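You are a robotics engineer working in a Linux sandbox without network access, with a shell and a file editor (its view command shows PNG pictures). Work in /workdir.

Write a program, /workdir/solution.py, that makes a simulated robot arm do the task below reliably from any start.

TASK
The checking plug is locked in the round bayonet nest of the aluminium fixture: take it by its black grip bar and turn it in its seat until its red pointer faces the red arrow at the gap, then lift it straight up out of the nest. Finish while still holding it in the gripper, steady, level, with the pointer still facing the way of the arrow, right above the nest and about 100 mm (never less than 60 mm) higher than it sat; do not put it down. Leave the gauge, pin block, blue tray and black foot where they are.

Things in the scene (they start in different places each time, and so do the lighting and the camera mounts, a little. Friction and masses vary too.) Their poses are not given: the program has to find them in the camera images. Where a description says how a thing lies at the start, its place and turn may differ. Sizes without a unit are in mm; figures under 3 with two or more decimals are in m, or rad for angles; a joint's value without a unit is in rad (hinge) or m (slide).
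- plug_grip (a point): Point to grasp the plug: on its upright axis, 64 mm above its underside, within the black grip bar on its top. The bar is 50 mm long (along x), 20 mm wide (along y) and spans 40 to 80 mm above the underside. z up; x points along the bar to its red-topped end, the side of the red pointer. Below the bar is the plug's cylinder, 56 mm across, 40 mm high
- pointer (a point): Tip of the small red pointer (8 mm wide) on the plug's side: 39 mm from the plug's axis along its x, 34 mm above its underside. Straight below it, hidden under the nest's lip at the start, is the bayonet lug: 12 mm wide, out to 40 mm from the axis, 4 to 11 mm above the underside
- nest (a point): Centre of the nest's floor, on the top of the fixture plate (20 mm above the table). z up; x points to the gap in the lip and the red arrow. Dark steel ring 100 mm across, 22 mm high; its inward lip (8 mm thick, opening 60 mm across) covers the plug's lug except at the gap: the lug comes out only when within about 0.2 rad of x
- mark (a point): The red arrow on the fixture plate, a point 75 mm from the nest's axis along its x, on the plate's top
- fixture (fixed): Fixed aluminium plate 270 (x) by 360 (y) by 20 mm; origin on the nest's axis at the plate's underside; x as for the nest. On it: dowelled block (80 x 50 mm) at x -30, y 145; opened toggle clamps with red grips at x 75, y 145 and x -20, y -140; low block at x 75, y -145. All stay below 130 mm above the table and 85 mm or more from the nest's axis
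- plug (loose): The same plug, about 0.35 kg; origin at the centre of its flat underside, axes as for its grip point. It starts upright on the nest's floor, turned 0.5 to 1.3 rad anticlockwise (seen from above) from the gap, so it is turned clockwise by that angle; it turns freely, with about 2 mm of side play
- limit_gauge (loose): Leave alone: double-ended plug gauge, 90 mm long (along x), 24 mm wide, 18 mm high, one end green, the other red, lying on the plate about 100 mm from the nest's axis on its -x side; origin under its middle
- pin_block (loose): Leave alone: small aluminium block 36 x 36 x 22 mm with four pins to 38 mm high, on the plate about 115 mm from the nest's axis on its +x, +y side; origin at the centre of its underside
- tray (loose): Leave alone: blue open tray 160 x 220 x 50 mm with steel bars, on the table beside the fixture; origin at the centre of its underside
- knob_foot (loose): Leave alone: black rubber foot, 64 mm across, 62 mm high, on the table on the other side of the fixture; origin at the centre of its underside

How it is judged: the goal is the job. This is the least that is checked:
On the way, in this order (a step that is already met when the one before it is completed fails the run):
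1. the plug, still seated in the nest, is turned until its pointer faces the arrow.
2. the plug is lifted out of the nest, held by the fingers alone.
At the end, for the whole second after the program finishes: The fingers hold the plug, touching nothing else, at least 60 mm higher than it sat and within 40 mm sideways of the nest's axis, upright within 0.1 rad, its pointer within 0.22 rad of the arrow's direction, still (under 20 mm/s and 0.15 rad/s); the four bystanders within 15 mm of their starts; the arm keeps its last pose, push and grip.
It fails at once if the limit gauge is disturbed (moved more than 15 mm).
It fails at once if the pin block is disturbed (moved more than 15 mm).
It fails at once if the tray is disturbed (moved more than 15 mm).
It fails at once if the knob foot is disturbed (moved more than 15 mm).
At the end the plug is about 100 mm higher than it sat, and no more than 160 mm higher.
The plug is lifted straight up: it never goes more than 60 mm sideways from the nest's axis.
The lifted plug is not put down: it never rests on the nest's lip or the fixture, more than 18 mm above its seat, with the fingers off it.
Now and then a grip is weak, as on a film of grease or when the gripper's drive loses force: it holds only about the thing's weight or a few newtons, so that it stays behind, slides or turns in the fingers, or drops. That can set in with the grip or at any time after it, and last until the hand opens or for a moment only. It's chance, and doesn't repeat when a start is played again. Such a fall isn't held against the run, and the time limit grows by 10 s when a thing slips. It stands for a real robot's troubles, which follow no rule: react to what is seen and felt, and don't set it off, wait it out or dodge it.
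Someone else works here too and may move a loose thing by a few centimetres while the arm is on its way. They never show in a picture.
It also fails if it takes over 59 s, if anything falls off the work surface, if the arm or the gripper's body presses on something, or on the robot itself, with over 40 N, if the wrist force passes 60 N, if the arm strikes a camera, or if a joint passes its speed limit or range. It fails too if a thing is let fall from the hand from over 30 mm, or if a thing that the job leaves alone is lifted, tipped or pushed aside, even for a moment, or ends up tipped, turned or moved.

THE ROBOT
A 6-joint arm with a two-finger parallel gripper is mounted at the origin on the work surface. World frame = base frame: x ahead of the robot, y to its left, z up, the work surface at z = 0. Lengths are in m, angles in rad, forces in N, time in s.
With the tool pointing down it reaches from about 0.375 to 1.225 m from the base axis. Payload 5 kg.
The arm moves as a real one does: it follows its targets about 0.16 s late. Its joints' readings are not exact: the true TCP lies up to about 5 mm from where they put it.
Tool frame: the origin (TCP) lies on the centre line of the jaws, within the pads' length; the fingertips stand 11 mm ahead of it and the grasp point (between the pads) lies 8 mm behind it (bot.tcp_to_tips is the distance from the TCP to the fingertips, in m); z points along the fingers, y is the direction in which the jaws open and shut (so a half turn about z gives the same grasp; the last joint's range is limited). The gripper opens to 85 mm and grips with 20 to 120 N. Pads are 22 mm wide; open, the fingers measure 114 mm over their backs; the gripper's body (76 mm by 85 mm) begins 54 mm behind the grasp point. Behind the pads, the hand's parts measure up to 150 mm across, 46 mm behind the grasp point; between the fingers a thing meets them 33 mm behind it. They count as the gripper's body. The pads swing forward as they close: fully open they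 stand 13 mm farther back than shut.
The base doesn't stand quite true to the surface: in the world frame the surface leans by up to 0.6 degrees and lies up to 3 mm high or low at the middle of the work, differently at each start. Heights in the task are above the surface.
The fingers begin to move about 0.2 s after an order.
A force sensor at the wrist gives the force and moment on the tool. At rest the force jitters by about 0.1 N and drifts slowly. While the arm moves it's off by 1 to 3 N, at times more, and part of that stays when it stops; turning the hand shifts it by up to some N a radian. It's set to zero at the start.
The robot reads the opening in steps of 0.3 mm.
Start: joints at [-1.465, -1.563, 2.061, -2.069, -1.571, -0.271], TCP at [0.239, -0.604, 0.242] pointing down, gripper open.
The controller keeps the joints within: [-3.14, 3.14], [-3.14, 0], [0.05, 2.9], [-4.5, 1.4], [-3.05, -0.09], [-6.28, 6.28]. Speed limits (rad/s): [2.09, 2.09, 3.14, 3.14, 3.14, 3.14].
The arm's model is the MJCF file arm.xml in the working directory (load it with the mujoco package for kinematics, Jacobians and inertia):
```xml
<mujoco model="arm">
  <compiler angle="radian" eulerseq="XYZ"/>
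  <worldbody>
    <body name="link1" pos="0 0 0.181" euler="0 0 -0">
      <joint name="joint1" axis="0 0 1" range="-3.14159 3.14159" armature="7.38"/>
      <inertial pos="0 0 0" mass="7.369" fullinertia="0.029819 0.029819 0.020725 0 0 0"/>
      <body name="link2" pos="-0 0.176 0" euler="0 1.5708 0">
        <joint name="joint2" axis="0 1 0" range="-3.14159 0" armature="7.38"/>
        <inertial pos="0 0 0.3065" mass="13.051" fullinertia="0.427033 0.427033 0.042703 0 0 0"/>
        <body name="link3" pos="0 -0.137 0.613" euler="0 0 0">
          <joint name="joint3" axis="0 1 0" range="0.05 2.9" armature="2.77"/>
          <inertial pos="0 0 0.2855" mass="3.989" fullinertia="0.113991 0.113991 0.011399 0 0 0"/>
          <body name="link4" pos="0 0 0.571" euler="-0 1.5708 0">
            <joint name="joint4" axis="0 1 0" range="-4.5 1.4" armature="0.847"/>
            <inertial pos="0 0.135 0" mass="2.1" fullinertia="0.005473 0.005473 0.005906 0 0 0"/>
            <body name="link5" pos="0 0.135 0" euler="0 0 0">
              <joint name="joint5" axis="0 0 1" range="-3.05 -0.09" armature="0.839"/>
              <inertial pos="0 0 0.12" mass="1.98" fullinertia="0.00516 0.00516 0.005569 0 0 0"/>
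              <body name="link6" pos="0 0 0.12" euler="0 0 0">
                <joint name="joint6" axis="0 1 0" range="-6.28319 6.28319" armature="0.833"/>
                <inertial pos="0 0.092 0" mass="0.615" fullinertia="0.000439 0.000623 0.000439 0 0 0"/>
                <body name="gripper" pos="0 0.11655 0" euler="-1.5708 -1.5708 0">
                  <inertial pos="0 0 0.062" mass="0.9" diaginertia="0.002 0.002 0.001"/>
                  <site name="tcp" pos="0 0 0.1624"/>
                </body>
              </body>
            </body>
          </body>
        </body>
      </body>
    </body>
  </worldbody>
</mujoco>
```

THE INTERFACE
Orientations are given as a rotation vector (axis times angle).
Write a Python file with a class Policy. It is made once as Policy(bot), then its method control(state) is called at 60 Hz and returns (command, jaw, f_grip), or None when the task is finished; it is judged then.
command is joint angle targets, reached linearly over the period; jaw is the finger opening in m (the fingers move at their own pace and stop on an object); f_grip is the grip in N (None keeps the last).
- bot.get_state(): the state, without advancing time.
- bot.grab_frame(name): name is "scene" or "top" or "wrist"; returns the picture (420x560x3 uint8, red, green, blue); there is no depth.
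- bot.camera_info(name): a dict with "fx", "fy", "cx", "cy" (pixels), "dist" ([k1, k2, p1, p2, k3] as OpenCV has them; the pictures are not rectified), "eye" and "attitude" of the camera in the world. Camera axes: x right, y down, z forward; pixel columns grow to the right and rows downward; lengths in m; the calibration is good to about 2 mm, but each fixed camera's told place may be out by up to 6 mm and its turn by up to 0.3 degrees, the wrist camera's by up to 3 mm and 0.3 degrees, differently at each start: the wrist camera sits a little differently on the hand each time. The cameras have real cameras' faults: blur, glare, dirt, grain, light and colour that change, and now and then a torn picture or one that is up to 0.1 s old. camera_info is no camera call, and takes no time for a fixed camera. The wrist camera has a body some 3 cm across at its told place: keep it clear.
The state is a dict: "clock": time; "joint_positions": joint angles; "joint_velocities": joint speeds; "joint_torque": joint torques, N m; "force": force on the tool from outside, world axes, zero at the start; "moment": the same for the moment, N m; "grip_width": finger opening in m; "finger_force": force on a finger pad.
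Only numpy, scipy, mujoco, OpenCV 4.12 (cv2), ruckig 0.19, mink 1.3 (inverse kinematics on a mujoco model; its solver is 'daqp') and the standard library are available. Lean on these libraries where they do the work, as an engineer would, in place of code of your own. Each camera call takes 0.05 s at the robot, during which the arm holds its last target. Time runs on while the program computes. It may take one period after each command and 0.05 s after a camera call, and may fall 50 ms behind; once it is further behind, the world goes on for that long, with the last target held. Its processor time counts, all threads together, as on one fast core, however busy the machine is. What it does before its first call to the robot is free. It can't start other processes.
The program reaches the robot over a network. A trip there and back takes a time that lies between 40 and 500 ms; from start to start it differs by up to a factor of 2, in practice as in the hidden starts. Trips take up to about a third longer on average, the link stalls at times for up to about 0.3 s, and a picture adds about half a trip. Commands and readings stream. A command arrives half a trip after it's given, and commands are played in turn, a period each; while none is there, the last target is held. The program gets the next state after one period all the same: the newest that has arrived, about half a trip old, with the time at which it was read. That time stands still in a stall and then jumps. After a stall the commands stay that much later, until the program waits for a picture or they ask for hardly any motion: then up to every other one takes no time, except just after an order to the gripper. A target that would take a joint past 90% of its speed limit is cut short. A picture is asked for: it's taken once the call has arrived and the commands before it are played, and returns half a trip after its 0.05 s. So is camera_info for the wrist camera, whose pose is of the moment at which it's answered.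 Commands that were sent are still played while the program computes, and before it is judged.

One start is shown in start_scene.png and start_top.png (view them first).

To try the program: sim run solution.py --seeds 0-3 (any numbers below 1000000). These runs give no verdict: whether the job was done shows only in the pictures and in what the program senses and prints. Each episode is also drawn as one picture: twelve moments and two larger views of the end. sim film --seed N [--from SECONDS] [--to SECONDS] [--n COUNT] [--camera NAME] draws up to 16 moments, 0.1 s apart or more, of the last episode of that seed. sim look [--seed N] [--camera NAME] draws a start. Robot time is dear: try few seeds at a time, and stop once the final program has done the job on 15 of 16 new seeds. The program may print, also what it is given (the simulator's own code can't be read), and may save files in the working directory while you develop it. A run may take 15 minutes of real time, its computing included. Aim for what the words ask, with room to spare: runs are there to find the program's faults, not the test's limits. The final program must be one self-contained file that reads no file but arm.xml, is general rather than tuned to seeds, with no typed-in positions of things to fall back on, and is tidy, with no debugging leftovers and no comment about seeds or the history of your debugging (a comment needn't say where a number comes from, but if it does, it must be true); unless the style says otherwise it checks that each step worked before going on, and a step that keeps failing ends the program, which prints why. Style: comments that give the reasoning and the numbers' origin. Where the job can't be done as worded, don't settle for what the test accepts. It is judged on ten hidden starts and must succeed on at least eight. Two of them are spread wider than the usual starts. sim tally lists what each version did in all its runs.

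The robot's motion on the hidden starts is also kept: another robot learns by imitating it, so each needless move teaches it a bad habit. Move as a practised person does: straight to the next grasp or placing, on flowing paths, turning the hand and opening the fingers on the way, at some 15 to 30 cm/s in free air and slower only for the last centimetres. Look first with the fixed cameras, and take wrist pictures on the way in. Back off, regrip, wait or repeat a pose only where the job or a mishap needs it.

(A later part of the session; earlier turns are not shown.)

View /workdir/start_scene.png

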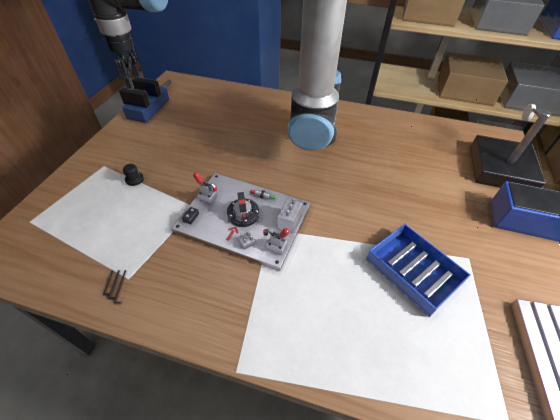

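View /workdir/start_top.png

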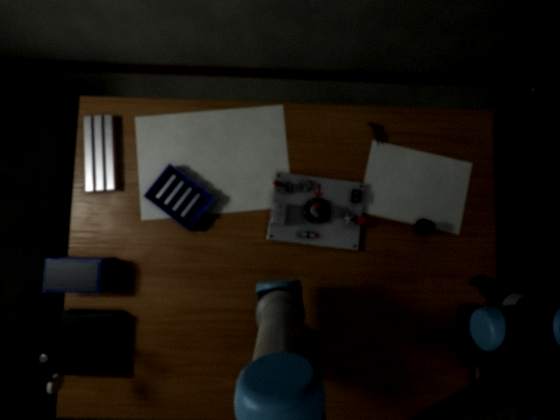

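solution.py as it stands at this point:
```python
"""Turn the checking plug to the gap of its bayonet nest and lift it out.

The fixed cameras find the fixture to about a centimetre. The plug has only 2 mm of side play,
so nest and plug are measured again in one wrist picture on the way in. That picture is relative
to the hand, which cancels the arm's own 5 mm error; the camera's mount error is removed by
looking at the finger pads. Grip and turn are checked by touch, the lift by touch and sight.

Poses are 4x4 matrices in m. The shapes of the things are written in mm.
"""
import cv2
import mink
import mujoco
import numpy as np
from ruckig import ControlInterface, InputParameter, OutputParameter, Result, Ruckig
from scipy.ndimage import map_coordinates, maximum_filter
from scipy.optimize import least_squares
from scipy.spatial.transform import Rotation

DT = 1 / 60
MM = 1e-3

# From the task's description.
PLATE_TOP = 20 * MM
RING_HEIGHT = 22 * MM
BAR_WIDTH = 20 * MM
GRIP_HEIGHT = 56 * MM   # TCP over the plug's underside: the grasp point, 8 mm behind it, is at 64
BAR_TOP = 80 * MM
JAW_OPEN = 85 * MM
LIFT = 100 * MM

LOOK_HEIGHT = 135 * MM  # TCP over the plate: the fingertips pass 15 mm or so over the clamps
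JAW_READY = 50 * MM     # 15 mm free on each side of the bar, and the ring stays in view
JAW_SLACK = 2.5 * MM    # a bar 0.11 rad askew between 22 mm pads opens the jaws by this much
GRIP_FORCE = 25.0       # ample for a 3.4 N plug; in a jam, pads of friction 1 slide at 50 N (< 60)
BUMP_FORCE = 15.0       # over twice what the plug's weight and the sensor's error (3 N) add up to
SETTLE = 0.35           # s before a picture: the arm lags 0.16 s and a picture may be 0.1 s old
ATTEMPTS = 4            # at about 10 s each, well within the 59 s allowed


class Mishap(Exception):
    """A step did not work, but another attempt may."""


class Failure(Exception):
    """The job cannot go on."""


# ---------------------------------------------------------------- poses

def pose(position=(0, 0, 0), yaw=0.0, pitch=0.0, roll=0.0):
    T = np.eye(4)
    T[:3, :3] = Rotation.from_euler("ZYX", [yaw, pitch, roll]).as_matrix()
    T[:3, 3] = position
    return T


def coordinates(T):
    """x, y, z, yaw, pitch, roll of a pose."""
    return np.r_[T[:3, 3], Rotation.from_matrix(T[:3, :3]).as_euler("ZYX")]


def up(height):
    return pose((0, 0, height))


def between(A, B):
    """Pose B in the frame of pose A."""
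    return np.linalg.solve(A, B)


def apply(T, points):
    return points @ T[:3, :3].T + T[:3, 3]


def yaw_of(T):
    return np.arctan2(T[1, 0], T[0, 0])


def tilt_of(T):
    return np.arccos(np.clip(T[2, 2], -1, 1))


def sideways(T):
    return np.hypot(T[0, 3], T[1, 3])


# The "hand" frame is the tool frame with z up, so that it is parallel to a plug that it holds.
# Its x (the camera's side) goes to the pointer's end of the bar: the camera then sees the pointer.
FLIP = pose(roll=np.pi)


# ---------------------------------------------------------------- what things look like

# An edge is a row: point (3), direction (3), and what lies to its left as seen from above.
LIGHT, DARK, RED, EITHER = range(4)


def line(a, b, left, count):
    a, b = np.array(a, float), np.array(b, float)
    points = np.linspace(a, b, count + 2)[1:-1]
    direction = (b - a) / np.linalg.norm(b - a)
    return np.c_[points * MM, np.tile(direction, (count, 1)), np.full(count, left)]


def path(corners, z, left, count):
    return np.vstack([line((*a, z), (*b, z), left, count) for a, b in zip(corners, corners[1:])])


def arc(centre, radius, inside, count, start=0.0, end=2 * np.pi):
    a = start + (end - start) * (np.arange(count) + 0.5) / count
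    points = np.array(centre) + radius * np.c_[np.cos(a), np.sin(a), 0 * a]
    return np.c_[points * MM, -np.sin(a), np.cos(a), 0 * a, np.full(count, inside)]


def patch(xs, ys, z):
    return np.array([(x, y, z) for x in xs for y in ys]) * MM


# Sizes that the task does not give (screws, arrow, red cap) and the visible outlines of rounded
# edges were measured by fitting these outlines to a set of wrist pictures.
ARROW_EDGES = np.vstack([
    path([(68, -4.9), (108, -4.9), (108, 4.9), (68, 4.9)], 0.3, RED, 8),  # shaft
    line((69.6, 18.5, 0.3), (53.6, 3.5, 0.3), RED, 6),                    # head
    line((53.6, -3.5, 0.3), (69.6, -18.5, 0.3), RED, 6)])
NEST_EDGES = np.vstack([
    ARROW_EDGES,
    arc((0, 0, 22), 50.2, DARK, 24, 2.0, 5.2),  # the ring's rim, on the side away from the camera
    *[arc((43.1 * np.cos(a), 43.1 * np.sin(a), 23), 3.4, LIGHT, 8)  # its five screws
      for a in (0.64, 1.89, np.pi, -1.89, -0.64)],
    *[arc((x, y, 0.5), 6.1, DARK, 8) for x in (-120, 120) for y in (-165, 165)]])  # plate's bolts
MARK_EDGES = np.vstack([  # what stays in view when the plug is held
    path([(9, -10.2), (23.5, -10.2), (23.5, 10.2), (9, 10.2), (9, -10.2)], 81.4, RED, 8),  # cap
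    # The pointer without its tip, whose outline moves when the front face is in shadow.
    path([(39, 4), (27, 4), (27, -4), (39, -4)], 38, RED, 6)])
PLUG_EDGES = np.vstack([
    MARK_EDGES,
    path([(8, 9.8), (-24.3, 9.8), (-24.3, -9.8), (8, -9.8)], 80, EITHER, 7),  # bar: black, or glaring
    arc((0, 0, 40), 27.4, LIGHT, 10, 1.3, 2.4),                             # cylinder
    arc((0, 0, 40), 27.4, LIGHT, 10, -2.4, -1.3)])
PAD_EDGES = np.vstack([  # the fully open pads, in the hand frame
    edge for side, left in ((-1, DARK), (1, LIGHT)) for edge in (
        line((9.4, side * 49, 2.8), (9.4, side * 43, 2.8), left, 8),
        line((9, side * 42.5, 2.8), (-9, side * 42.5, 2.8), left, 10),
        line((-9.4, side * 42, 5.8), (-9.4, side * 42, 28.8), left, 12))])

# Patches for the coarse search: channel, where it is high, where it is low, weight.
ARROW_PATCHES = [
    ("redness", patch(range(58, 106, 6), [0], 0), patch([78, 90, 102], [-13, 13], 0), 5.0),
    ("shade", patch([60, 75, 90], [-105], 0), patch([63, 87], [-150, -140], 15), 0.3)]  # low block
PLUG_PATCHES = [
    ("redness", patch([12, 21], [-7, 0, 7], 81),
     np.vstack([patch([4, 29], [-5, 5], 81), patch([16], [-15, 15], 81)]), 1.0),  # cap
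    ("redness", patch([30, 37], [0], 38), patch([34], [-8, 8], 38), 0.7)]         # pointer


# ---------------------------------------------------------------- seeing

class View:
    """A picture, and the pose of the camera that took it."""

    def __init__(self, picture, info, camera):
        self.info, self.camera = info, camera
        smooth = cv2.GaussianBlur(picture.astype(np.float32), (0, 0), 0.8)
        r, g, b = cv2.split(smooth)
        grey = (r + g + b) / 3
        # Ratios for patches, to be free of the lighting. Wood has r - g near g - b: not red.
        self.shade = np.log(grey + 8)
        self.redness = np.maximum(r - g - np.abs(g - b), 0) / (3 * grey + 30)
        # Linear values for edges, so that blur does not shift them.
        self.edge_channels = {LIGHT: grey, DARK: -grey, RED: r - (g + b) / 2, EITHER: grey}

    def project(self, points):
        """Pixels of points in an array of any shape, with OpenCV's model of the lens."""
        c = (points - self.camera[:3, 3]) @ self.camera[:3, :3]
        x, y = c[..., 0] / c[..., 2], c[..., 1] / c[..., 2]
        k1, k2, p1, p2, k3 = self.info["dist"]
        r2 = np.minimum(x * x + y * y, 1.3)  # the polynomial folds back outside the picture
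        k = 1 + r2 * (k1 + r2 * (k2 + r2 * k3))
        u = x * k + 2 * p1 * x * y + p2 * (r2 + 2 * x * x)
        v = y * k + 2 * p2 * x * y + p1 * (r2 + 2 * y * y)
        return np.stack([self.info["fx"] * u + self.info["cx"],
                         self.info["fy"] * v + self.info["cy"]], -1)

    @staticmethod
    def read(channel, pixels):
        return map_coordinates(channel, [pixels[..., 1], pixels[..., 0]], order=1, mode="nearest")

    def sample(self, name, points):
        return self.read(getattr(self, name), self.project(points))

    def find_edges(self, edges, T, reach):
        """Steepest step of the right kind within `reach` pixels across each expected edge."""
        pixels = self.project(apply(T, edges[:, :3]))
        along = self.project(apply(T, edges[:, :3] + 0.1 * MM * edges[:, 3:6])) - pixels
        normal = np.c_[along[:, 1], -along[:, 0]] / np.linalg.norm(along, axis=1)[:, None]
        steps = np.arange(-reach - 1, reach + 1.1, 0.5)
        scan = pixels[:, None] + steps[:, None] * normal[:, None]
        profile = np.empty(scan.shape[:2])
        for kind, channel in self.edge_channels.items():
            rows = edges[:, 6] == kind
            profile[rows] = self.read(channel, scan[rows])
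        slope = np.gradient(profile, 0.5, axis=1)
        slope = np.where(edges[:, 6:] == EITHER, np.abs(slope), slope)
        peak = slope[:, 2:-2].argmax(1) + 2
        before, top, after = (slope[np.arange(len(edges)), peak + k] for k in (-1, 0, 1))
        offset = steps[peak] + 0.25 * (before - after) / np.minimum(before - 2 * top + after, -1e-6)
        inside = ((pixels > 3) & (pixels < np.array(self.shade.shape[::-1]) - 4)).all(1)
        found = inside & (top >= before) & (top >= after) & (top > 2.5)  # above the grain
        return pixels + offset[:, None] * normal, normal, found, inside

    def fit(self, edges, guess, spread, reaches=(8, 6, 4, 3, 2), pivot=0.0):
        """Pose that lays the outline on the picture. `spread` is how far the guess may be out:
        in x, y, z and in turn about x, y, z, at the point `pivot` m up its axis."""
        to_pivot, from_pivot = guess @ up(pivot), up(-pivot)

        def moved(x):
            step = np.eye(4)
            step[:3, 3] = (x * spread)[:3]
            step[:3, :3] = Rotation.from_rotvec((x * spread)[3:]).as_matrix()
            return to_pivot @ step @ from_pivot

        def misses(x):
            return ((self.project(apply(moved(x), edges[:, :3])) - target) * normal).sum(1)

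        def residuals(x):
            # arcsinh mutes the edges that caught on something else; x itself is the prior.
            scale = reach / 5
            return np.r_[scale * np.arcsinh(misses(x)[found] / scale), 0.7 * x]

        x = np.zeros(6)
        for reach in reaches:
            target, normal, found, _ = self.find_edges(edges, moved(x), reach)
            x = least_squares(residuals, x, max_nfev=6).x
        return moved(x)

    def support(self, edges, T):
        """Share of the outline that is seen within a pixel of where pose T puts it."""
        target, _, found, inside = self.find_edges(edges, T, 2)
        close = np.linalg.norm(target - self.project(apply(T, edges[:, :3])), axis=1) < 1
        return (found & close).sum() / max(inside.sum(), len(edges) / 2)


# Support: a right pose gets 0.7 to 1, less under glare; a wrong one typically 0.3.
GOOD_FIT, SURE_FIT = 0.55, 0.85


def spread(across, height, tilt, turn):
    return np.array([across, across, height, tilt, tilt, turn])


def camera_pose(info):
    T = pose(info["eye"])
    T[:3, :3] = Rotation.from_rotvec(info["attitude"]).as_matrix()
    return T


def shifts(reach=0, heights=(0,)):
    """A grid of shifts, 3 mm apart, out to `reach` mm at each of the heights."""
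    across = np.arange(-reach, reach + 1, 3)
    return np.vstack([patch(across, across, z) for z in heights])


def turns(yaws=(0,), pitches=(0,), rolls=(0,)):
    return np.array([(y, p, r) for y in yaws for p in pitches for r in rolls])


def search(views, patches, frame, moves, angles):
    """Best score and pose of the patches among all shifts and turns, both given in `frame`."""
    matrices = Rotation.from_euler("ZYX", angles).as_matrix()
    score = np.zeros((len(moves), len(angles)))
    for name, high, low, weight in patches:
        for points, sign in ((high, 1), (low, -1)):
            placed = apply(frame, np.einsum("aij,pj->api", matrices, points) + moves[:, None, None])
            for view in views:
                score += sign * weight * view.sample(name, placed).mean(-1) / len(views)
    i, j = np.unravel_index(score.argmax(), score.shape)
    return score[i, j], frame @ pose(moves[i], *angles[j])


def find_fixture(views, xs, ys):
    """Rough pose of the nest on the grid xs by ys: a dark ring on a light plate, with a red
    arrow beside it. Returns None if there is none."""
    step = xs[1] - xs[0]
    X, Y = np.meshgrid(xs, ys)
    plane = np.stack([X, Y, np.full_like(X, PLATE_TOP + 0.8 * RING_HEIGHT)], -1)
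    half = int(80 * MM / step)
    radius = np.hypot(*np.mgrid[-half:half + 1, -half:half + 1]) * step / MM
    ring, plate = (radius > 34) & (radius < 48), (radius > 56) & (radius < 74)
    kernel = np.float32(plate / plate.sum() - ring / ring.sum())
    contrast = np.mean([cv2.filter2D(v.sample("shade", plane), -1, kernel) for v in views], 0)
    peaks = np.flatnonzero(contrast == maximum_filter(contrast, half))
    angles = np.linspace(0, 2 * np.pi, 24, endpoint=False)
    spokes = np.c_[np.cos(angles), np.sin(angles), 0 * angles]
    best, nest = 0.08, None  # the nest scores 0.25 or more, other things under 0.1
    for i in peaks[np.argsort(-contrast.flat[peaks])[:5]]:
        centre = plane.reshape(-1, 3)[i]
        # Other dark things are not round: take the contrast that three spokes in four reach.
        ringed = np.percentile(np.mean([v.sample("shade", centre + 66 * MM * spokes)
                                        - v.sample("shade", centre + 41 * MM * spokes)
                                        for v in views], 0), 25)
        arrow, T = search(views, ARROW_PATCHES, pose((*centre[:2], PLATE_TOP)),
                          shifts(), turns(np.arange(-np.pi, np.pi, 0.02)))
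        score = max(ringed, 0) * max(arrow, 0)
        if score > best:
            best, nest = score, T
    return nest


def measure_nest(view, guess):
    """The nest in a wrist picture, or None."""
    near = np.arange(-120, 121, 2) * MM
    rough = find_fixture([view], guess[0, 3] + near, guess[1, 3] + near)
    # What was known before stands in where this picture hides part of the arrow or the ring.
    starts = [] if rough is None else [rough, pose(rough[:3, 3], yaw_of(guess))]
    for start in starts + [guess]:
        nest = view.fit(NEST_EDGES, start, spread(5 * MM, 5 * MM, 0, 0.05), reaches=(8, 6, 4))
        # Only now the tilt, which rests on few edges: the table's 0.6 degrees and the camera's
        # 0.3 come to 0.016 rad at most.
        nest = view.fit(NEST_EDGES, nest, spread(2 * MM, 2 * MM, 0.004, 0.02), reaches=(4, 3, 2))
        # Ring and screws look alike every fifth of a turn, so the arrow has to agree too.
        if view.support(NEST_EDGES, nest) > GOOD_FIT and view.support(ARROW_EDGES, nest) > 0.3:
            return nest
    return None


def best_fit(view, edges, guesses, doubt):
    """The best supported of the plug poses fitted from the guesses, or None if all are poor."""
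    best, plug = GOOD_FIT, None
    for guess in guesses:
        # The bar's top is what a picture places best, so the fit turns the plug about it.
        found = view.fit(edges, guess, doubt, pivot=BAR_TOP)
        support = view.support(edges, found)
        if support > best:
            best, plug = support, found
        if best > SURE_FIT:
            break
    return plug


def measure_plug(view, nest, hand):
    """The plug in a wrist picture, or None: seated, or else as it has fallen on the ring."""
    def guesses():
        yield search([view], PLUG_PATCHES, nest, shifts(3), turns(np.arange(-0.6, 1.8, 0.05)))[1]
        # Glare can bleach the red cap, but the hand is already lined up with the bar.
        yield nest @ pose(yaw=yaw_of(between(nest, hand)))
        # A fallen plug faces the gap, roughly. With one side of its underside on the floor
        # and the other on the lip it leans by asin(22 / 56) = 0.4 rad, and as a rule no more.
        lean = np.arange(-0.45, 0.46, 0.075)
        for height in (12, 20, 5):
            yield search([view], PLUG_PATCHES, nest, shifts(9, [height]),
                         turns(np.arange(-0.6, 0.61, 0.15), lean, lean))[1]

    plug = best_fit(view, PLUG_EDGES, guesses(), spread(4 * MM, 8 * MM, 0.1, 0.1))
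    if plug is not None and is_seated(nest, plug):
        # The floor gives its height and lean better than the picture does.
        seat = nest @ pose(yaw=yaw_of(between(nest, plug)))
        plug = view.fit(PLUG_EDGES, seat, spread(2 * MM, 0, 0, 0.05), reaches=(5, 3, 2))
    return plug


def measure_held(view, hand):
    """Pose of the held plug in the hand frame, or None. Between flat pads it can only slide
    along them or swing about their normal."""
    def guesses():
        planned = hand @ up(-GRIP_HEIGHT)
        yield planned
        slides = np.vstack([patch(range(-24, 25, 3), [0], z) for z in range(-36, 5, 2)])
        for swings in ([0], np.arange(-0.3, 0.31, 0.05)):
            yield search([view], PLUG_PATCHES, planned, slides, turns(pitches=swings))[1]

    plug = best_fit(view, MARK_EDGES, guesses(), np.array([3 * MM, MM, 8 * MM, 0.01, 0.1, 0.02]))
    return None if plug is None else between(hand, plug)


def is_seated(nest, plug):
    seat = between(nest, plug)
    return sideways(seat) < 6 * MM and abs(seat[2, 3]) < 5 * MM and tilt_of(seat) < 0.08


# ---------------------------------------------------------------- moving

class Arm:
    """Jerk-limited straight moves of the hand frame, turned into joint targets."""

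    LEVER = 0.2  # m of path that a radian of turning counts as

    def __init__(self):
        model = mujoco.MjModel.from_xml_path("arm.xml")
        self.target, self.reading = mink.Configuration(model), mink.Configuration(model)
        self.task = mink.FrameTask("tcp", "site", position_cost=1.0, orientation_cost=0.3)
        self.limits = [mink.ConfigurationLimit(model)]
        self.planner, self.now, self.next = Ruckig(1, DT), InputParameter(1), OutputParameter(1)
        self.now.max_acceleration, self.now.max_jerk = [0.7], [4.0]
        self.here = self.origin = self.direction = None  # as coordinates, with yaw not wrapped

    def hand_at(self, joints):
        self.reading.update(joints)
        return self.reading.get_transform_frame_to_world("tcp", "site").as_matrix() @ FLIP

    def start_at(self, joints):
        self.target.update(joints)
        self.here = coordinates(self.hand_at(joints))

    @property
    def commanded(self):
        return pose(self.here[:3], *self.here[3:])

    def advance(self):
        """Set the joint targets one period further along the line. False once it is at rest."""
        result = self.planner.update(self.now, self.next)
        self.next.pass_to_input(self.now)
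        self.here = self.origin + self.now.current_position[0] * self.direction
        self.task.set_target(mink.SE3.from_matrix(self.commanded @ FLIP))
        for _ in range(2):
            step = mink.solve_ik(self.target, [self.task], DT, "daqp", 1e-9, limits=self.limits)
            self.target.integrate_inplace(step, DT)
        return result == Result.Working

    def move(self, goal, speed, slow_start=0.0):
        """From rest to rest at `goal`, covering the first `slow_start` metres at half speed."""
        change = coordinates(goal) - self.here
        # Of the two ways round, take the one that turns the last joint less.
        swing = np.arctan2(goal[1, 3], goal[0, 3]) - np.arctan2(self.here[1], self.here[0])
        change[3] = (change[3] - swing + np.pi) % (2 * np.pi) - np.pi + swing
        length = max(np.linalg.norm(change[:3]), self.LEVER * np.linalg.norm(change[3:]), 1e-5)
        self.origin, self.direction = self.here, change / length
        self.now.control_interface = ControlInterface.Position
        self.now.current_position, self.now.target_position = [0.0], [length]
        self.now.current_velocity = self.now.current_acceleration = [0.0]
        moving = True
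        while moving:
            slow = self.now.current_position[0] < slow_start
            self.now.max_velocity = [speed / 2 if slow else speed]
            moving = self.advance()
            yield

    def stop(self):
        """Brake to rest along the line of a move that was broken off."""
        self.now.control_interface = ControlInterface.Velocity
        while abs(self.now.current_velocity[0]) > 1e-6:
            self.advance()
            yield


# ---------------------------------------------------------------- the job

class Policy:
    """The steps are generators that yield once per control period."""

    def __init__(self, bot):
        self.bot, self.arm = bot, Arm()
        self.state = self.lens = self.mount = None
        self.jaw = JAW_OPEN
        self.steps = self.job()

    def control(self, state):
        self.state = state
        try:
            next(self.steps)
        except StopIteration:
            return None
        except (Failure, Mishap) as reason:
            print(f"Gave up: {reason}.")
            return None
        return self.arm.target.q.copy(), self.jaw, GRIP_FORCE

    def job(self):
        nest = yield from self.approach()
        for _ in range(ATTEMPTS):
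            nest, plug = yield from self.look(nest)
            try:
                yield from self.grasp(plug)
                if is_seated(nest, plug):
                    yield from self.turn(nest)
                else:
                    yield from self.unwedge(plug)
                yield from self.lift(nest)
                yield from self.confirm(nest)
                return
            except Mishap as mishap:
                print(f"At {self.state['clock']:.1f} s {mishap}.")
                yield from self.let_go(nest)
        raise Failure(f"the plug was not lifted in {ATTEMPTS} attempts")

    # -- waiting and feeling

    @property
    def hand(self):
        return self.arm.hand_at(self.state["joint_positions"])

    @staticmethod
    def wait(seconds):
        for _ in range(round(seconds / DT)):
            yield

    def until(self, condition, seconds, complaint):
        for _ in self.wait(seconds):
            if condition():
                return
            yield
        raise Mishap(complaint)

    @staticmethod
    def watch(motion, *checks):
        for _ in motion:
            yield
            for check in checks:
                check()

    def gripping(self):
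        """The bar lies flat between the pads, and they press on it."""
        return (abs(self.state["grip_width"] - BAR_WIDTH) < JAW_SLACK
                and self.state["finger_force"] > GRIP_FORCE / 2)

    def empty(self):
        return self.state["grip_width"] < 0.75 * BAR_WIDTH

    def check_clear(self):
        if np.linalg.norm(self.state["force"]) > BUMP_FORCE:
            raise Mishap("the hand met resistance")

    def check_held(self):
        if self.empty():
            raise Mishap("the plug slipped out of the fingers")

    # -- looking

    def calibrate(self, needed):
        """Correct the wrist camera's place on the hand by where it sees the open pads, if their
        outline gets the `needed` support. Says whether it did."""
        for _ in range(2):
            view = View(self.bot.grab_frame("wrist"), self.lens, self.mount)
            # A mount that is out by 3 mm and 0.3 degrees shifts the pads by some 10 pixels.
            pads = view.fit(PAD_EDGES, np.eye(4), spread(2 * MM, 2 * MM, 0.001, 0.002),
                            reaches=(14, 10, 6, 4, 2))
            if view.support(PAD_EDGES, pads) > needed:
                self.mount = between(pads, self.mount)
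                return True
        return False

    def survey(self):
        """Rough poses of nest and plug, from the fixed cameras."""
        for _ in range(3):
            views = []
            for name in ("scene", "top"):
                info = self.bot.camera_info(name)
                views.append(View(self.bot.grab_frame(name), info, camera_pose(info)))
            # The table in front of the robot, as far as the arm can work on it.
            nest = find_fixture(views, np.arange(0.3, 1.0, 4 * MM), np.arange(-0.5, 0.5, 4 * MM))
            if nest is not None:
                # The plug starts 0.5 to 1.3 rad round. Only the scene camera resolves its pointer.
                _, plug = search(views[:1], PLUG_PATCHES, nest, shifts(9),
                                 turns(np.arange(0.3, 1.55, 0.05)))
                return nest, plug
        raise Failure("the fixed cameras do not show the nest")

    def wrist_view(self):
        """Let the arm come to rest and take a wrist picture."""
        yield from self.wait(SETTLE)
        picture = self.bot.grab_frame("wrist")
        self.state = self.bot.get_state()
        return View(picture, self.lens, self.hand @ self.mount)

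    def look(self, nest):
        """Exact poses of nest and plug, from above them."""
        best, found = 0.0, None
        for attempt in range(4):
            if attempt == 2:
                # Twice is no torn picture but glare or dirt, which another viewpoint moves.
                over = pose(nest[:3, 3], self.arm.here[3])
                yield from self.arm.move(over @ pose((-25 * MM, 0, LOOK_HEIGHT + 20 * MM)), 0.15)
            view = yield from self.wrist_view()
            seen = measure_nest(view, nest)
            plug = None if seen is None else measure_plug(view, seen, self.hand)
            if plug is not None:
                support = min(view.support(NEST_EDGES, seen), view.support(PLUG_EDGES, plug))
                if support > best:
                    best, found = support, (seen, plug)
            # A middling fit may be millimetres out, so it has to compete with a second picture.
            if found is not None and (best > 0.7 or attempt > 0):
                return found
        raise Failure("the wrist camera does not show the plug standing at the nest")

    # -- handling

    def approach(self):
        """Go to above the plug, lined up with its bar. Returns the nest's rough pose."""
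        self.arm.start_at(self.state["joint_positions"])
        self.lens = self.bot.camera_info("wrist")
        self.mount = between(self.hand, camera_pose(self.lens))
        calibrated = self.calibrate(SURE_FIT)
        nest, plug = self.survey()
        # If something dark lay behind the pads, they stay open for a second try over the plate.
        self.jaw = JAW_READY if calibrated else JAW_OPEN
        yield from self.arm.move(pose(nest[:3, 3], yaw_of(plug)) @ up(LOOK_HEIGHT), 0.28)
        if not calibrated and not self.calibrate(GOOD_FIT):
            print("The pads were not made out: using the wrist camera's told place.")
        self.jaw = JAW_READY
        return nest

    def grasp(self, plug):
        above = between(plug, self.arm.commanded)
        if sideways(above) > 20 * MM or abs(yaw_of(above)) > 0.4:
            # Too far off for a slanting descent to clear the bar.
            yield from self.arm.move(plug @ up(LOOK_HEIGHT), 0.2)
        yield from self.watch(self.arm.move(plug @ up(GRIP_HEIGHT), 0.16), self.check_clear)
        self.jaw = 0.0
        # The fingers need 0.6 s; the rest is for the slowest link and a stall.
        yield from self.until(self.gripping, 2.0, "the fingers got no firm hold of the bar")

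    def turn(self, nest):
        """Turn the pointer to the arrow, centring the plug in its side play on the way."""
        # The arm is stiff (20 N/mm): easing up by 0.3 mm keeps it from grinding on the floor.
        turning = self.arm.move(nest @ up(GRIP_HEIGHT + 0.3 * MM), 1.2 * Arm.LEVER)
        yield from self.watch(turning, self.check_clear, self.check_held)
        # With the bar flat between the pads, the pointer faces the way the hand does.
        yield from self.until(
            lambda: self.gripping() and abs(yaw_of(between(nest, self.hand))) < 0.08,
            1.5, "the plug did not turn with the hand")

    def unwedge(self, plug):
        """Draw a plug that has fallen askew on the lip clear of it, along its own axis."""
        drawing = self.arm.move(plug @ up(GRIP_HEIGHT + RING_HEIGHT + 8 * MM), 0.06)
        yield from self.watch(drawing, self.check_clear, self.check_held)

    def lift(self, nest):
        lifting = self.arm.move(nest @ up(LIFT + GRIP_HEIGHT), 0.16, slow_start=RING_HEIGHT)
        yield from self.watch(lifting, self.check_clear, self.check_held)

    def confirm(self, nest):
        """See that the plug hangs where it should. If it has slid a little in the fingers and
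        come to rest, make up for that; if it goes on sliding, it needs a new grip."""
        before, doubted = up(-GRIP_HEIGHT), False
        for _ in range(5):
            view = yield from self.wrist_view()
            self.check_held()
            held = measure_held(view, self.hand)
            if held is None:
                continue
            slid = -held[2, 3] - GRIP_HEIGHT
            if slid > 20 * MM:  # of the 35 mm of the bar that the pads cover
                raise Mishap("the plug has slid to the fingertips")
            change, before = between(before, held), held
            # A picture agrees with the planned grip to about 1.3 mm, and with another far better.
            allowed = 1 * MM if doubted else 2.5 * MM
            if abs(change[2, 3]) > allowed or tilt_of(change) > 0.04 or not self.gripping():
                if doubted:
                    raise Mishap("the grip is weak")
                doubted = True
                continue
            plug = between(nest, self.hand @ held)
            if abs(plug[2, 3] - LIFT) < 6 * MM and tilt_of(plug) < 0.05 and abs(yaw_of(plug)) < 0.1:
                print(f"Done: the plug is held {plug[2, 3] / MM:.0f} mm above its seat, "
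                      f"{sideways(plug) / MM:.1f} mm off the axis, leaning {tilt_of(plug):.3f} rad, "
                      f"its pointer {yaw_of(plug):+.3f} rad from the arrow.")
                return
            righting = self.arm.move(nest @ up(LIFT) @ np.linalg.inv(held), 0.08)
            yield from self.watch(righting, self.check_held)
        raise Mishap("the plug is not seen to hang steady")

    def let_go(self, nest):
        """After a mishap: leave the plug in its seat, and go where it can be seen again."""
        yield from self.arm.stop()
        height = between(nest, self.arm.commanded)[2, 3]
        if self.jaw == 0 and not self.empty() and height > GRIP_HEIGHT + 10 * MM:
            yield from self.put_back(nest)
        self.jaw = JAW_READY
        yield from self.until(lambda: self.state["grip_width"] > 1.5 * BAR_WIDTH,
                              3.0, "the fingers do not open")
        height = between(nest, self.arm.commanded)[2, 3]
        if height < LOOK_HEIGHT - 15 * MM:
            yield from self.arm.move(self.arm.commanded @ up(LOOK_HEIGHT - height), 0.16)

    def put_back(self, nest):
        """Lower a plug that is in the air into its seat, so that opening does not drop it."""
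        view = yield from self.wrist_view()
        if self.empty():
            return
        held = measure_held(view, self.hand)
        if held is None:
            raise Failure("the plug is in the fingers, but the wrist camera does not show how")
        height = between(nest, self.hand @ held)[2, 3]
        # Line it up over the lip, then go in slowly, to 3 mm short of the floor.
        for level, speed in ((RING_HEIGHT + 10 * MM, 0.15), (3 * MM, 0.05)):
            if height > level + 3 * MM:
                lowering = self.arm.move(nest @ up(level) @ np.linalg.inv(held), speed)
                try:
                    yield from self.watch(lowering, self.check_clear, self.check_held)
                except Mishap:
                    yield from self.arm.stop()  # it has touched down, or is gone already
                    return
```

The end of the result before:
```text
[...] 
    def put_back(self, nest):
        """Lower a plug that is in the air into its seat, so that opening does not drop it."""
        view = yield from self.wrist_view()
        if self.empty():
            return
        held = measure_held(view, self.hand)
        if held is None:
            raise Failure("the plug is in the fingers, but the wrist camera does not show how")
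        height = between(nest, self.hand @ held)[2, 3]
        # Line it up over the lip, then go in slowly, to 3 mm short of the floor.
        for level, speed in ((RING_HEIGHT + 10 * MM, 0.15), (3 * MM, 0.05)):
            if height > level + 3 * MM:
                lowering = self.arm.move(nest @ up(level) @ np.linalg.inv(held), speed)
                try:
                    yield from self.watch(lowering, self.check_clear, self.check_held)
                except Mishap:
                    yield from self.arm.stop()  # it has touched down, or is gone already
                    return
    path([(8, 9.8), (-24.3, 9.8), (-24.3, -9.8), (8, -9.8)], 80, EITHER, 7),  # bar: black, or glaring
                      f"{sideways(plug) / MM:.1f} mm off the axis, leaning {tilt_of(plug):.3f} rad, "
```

```bash
cd /workdir; python - <<'E'
s=open('solution.py').read()
def rep(a,b):
    global s
    assert s.count(a)==1,a
    s=s.replace(a,b)
rep('''def measure_plug(view, nest, hand):
    """The plug in a wrist picture, or None: seated, or else as it has fallen on the ring."""''','''def measure_plug(view, nest, hand, locked):
    """The plug in a wrist picture, or None. It is seated while it is `locked`; after that it may
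    also have fallen on the ring."""''')
rep("        # A fallen plug faces","        if locked:\n            return\n        # A fallen plug faces")
rep("if plug is not None and is_seated(nest, plug):","if plug is not None and (locked or is_seated(nest, plug)):")
rep("measure_plug(view, seen, self.hand)","measure_plug(view, seen, self.hand, self.locked)")
rep("        self.jaw = JAW_OPEN\n        self.steps","        self.jaw, self.locked = JAW_OPEN, True\n        self.steps")
rep("if is_seated(nest, plug):\n                    yield","if self.locked or is_seated(nest, plug):\n                    yield")
rep('''"the plug did not turn with the hand")
''','''"the plug did not turn with the hand")
        self.locked = False
''')
rep("were measured by fitting these outlines to a set of wrist pictures.","were measured in wrist pictures.")
rep('''    path([(8, 9.8), (-24.3, 9.8), (-24.3, -9.8), (8, -9.8)], 80, EITHER, 7),  # bar: black, or glaring
    arc((0, 0, 40), 27.4, LIGHT, 10, 1.3, 2.4),                             # cylinder
''','''    # The bar is black, but white where it mirrors a lamp.
    path([(8, 9.8), (-24.3, 9.8), (-24.3, -9.8), (8, -9.8)], 80, EITHER, 7),
    arc((0, 0, 40), 27.4, LIGHT, 10, 1.3, 2.4),  # cylinder
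''')
rep('''                      f"{sideways(plug) / MM:.1f} mm off the axis, leaning {tilt_of(plug):.3f} rad, "
''','''                      f"{sideways(plug) / MM:.1f} mm off the axis, "
                      f"leaning {tilt_of(plug):.3f} rad, "
''')
rep('''        # A fallen plug faces the gap, roughly. With one side of its underside on the floor
        # and the other on the lip it leans by asin(22 / 56) = 0.4 rad, and as a rule no more.''','''        # A fallen plug roughly faces the gap. With one side of its underside on the floor and
        # the other on the lip it leans by asin(22 / 56) = 0.4 rad; beyond that it topples.'''.replace("; beyond that it topples",""))
open('solution.py','w').write(s)
E
sed -n 330,392p solution.py; sim run solution.py --seeds 100-107
```

```text
    for guess in guesses:
        # The bar's top is what a picture places best, so the fit turns the plug about it.
        found = view.fit(edges, guess, doubt, pivot=BAR_TOP)
        support = view.support(edges, found)
        if support > best:
            best, plug = support, found
        if best > SURE_FIT:
            break
    return plug


def measure_plug(view, nest, hand, locked):
    """The plug in a wrist picture, or None. It is seated while it is `locked`; after that it may
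    also have fallen on the ring."""
    def guesses():
        yield search([view], PLUG_PATCHES, nest, shifts(3), turns(np.arange(-0.6, 1.8, 0.05)))[1]
        # Glare can bleach the red cap, but the hand is already lined up with the bar.
        yield nest @ pose(yaw=yaw_of(between(nest, hand)))
        if locked:
            return
        # A fallen plug roughly faces the gap. With one side of its underside on the floor and
        # the other on the lip it leans by asin(22 / 56) = 0.4 rad.
        lean = np.arange(-0.45, 0.46, 0.075)
        for height in (12, 20, 5):
            yield search([view], PLUG_PATCHES, nest, shifts(9, [height]),
                         turns(np.arange(-0.6, 0.61, 0.15), lean, lean))[1]

    plug = best_fit(view, PLUG_EDGES, guesses(), spread(4 * MM, 8 * MM, 0.1, 0.1))
    if plug is not None and (locked or is_seated(nest, plug)):
        # The floor gives its height and lean better than the picture does.
        seat = nest @ pose(yaw=yaw_of(between(nest, plug)))
        plug = view.fit(PLUG_EDGES, seat, spread(2 * MM, 0, 0, 0.05), reaches=(5, 3, 2))
    return plug


def measure_held(view, hand):
    """Pose of the held plug in the hand frame, or None. Between flat pads it can only slide
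    along them or swing about their normal."""
    def guesses():
        planned = hand @ up(-GRIP_HEIGHT)
        yield planned
        slides = np.vstack([patch(range(-24, 25, 3), [0], z) for z in range(-36, 5, 2)])
        for swings in ([0], np.arange(-0.3, 0.31, 0.05)):
            yield search([view], PLUG_PATCHES, planned, slides, turns(pitches=swings))[1]

    plug = best_fit(view, MARK_EDGES, guesses(), np.array([3 * MM, MM, 8 * MM, 0.01, 0.1, 0.02]))
    return None if plug is None else between(hand, plug)


def is_seated(nest, plug):
    seat = between(nest, plug)
    return sideways(seat) < 6 * MM and abs(seat[2, 3]) < 5 * MM and tilt_of(seat) < 0.08


# ---------------------------------------------------------------- moving

class Arm:
    """Jerk-limited straight moves of the hand frame, turned into joint targets."""

    LEVER = 0.2  # m of path that a radian of turning counts as

    def __init__(self):
        model = mujoco.MjModel.from_xml_path("arm.xml")
seed 100: ran (12.59 s, 0.09 s of it while the program computed)
  peaks (forces smoothed over 0.04 s; joint_speed as a share of its limit): {'wrist_N': 5.35, 'joint_speed': 0.38}
  printed:
    Done: the plug is held 100 mm above its seat, 1.0 mm off the axis, leaning 0.011 rad, its pointer -0.001 rad from the arrow.
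seed 101: ran (12.18 s, 0.08 s of it while the program computed)
  peaks (forces smoothed over 0.04 s; joint_speed as a share of its limit): {'wrist_N': 5.02, 'joint_speed': 0.37}
  printed:
    Done: the plug is held 100 mm above its seat, 0.6 mm off the axis, leaning 0.008 rad, its pointer +0.003 rad from the arrow.
seed 102: ran (12.31 s, 0.09 s of it while the program computed)
  peaks (forces smoothed over 0.04 s; joint_speed as a share of its limit): {'wrist_N': 5.56, 'joint_speed': 0.38}
  printed:
    Done: the plug is held 99 mm above its seat, 0.7 mm off the axis, leaning 0.006 rad, its pointer -0.001 rad from the arrow.
seed 103: ran (11.27 s, 0.09 s of it while the program computed)
  peaks (forces smoothed over 0.04 s; joint_speed as a share of its limit): {'wrist_N': 5.1, 'joint_speed': 0.38}
  printed:
    Done: the plug is held 101 mm above its seat, 0.8 mm off the axis, leaning 0.011 rad, its pointer -0.001 rad from the arrow.
seed 104: ran (11.22 s, 0.19 s of it while the program computed)
  peaks (forces smoothed over 0.04 s; joint_speed as a share of its limit): {'wrist_N': 4.72, 'joint_speed': 0.37}
  printed:
    Done: the plug is held 101 mm above its seat, 0.9 mm off the axis, leaning 0.018 rad, its pointer +0.001 rad from the arrow.
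seed 105: ran (13.32 s, 0.14 s of it while the program computed)
  peaks (forces smoothed over 0.04 s; joint_speed as a share of its limit): {'wrist_N': 4.93, 'joint_speed': 0.38}
  printed:
    Done: the plug is held 99 mm above its seat, 0.4 mm off the axis, leaning 0.003 rad, its pointer +0.001 rad from the arrow.
seed 106: ran (12.32 s, 0.23 s of it while the program computed)
  peaks (forces smoothed over 0.04 s; joint_speed as a share of its limit): {'wrist_N': 4.45, 'joint_speed': 0.36}
  printed:
    Done: the plug is held 101 mm above its seat, 0.5 mm off the axis, leaning 0.006 rad, its pointer +0.000 rad from the arrow.
seed 107: ran (11.72 s, 0.17 s of it while the program computed)
  peaks (forces smoothed over 0.04 s; joint_speed as a share of its limit): {'wrist_N': 5.18, 'joint_speed': 0.38}
  printed:
    Done: the plug is held 100 mm above its seat, 0.9 mm off the axis, leaning 0.006 rad, its pointer +0.002 rad from the arrow.
seed 100 drawn, picture: /workdir/pics/film_43_100.png
seed 101 drawn, picture: /workdir/pics/film_43_101.png
seed 102 drawn, picture: /workdir/pics/film_43_102.png
seed 103 drawn, picture: /workdir/pics/film_43_103.png
seed 104 drawn, picture: /workdir/pics/film_43_104.png
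seed 105 drawn, picture: /workdir/pics/film_43_105.png
seed 106 drawn, picture: /workdir/pics/film_43_106.png
seed 107 drawn, picture: /workdir/pics/film_43_107.png
8 run
```

```bash
cd /workdir; sim run solution.py --seeds 108-115 | grep -v drawn; python - <<'E'
import cv2,glob,numpy as np
ims=[cv2.resize(cv2.imread(glob.glob(f'pics/film_*_{s}.png')[0])[675:,:600],None,fx=.75,fy=.75,interpolation=cv2.INTER_AREA) for s in range(100,116)]
cv2.imwrite('pics/m.png',np.vstack([np.hstack(ims[i:i+4]) for i in range(0,16,4)]))
E
```

View /workdir/pics/m.png

```text
seed 108: ran (11.52 s, 0.17 s of it while the program computed)
  peaks (forces smoothed over 0.04 s; joint_speed as a share of its limit): {'wrist_N': 4.92, 'joint_speed': 0.38}
  printed:
    Done: the plug is held 100 mm above its seat, 0.3 mm off the axis, leaning 0.001 rad, its pointer +0.001 rad from the arrow.
seed 109: ran (11.89 s, 0.08 s of it while the program computed)
  peaks (forces smoothed over 0.04 s; joint_speed as a share of its limit): {'wrist_N': 4.06, 'joint_speed': 0.36}
  printed:
    Done: the plug is held 100 mm above its seat, 0.4 mm off the axis, leaning 0.004 rad, its pointer -0.001 rad from the arrow.
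seed 110: ran (11.2 s, 0.23 s of it while the program computed)
  peaks (forces smoothed over 0.04 s; joint_speed as a share of its limit): {'wrist_N': 4.77, 'joint_speed': 0.38}
  printed:
    Done: the plug is held 100 mm above its seat, 0.4 mm off the axis, leaning 0.002 rad, its pointer +0.002 rad from the arrow.
seed 111: ran (11.77 s, 0.09 s of it while the program computed)
  peaks (forces smoothed over 0.04 s; joint_speed as a share of its limit): {'wrist_N': 5.26, 'joint_speed': 0.38}
  printed:
    Done: the plug is held 100 mm above its seat, 0.8 mm off the axis, leaning 0.008 rad, its pointer +0.003 rad from the arrow.
seed 112: ran (11.51 s, 0.09 s of it while the program computed)
  peaks (forces smoothed over 0.04 s; joint_speed as a share of its limit): {'wrist_N': 4.26, 'joint_speed': 0.37}
  printed:
    Done: the plug is held 100 mm above its seat, 0.8 mm off the axis, leaning 0.009 rad, its pointer -0.005 rad from the arrow.
seed 113: ran (11.91 s, 0.08 s of it while the program computed)
  peaks (forces smoothed over 0.04 s; joint_speed as a share of its limit): {'wrist_N': 5.62, 'joint_speed': 0.36}
  printed:
    Done: the plug is held 100 mm above its seat, 0.6 mm off the axis, leaning 0.007 rad, its pointer +0.002 rad from the arrow.
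seed 114: ran (11.45 s, 0.09 s of it while the program computed)
  peaks (forces smoothed over 0.04 s; joint_speed as a share of its limit): {'wrist_N': 4.5, 'joint_speed': 0.38}
  printed:
    Done: the plug is held 100 mm above its seat, 0.7 mm off the axis, leaning 0.009 rad, its pointer +0.001 rad from the arrow.
seed 115: ran (16.31 s, 0.17 s of it while the program computed)
  peaks (forces smoothed over 0.04 s; joint_speed as a share of its limit): {'wrist_N': 4.67, 'joint_speed': 0.38}
  printed:
    At 9.2 s the plug slipped out of the fingers.
    Done: the plug is held 100 mm above its seat, 0.5 mm off the axis, leaning 0.007 rad, its pointer +0.004 rad from the arrow.
8 run
```

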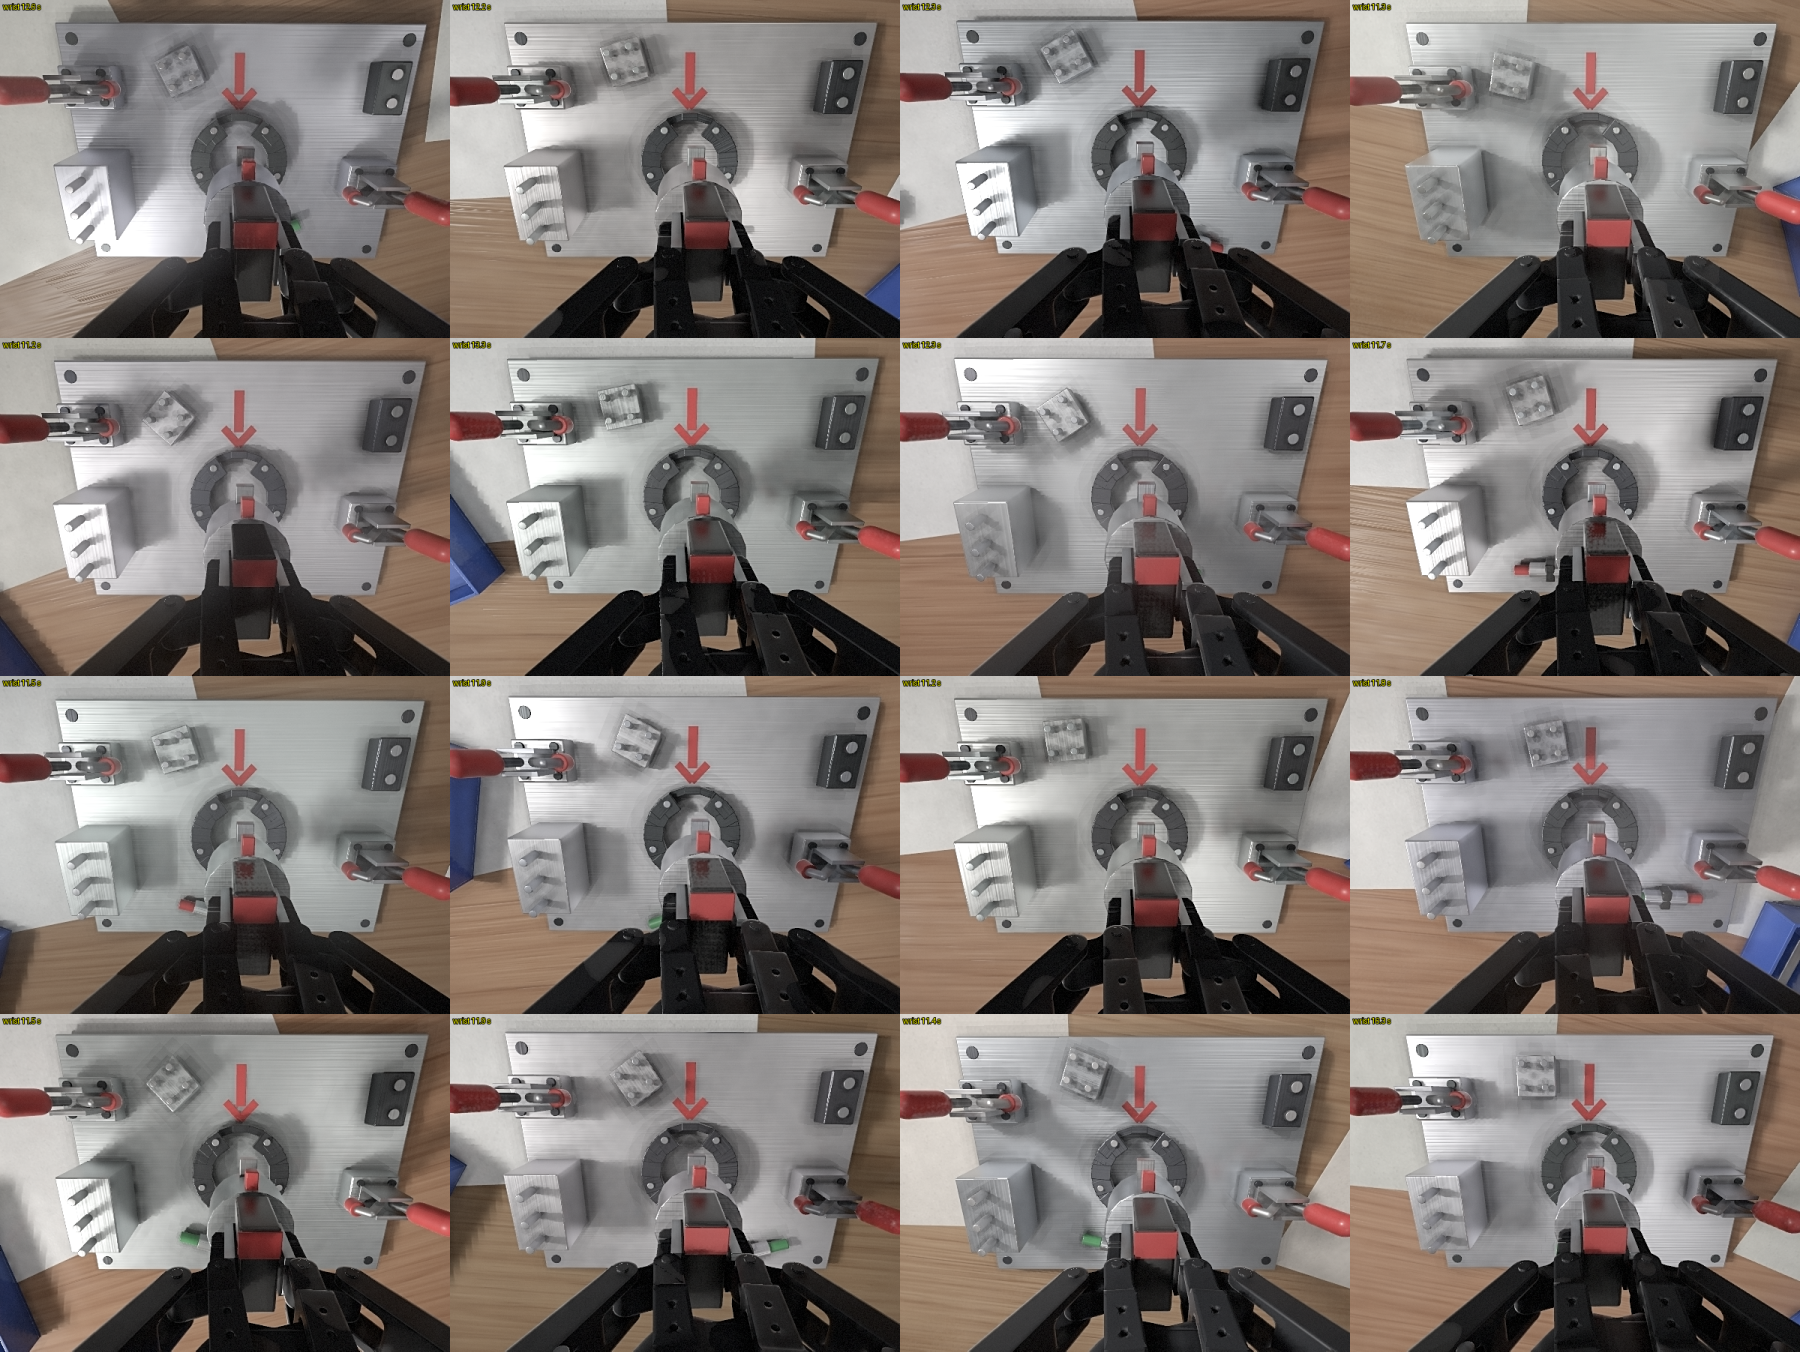

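```bash
cd /workdir; sim film --seed 115 --from 7.5 --to 16 --n 16 --camera wrist | tee f.txt; cp $(grep -o '/workdir/pics/[^ ]*png' f.txt | tail -1) pics/m.png; sim tally; mkdir -p dev; mv $(ls *.py *.txt | grep -v '^solution.py') data old dev/; rm -rf __pycache__; ls
```

View /workdir/pics/m.png

```text
picture: /workdir/pics/part_0_115.png
versions 1-2: 14 runs
version 3, dev.py: 4 runs, on seeds 14-17; peak wrist force 7 N, highest fall 0 mm, largest shift of a thing to be left alone 0 mm
version 4, dev.py: 8 runs, on seeds 17-24; peak wrist force 13 N, highest fall 0 mm, largest shift of a thing to be left alone 0 mm
version 5, inj1.py: 1 runs, on seeds 31; peak wrist force 6 N, highest fall 0 mm, largest shift of a thing to be left alone 0 mm
version 6, inj2.py: 1 runs, on seeds 32; peak wrist force 6 N, highest fall 1 mm, largest shift of a thing to be left alone 0 mm
version 7, inj3.py: 1 runs, on seeds 33; peak wrist force 6 N, highest fall 2 mm, largest shift of a thing to be left alone 0 mm
version 8, inj4.py: 1 runs, on seeds 34; peak wrist force 6 N, highest fall 2 mm, largest shift of a thing to be left alone 0 mm
version 9, inj5.py: 1 runs, on seeds 35; peak wrist force 4 N, highest fall 40 mm, largest shift of a thing to be left alone 0 mm
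version 10, inj1.py: 1 runs, on seeds 33; peak wrist force 6 N, highest fall 2 mm, largest shift of a thing to be left alone 0 mm
version 11, inj2.py: 1 runs, on seeds 34; peak wrist force 5 N, highest fall 1 mm, largest shift of a thing to be left alone 0 mm
version 12, inj3.py: 1 runs, on seeds 35; peak wrist force 4 N, highest fall 2 mm, largest shift of a thing to be left alone 0 mm
version 13, inj4.py: 1 runs, on seeds 36; peak wrist force 5 N, highest fall 4 mm, largest shift of a thing to be left alone 0 mm
version 14, solution.py as it stands: 16 runs, on seeds 100-115; peak wrist force 6 N, highest fall 0 mm, largest shift of a thing to be left alone 0 mm
arm.xml
dev
pics
solution.py
start_scene.png
start_top.png
```

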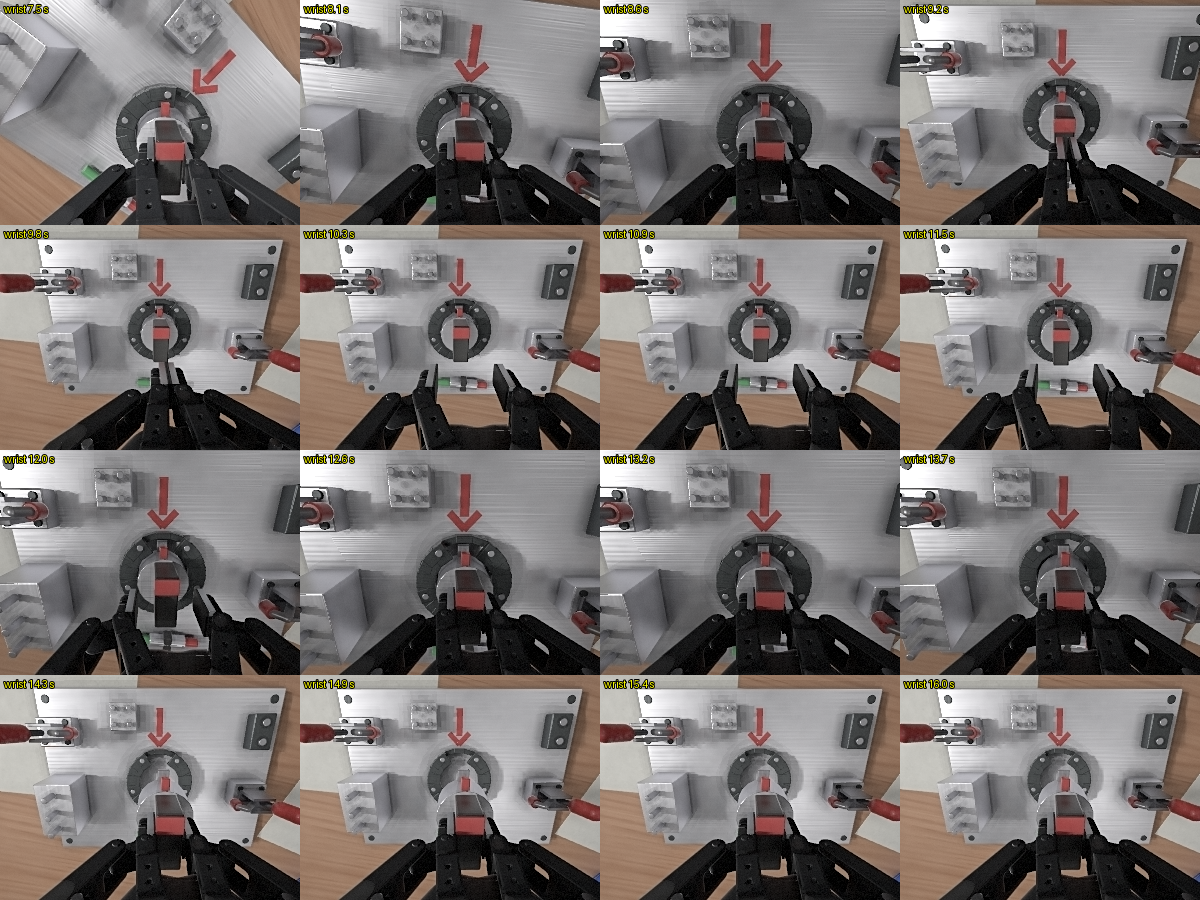

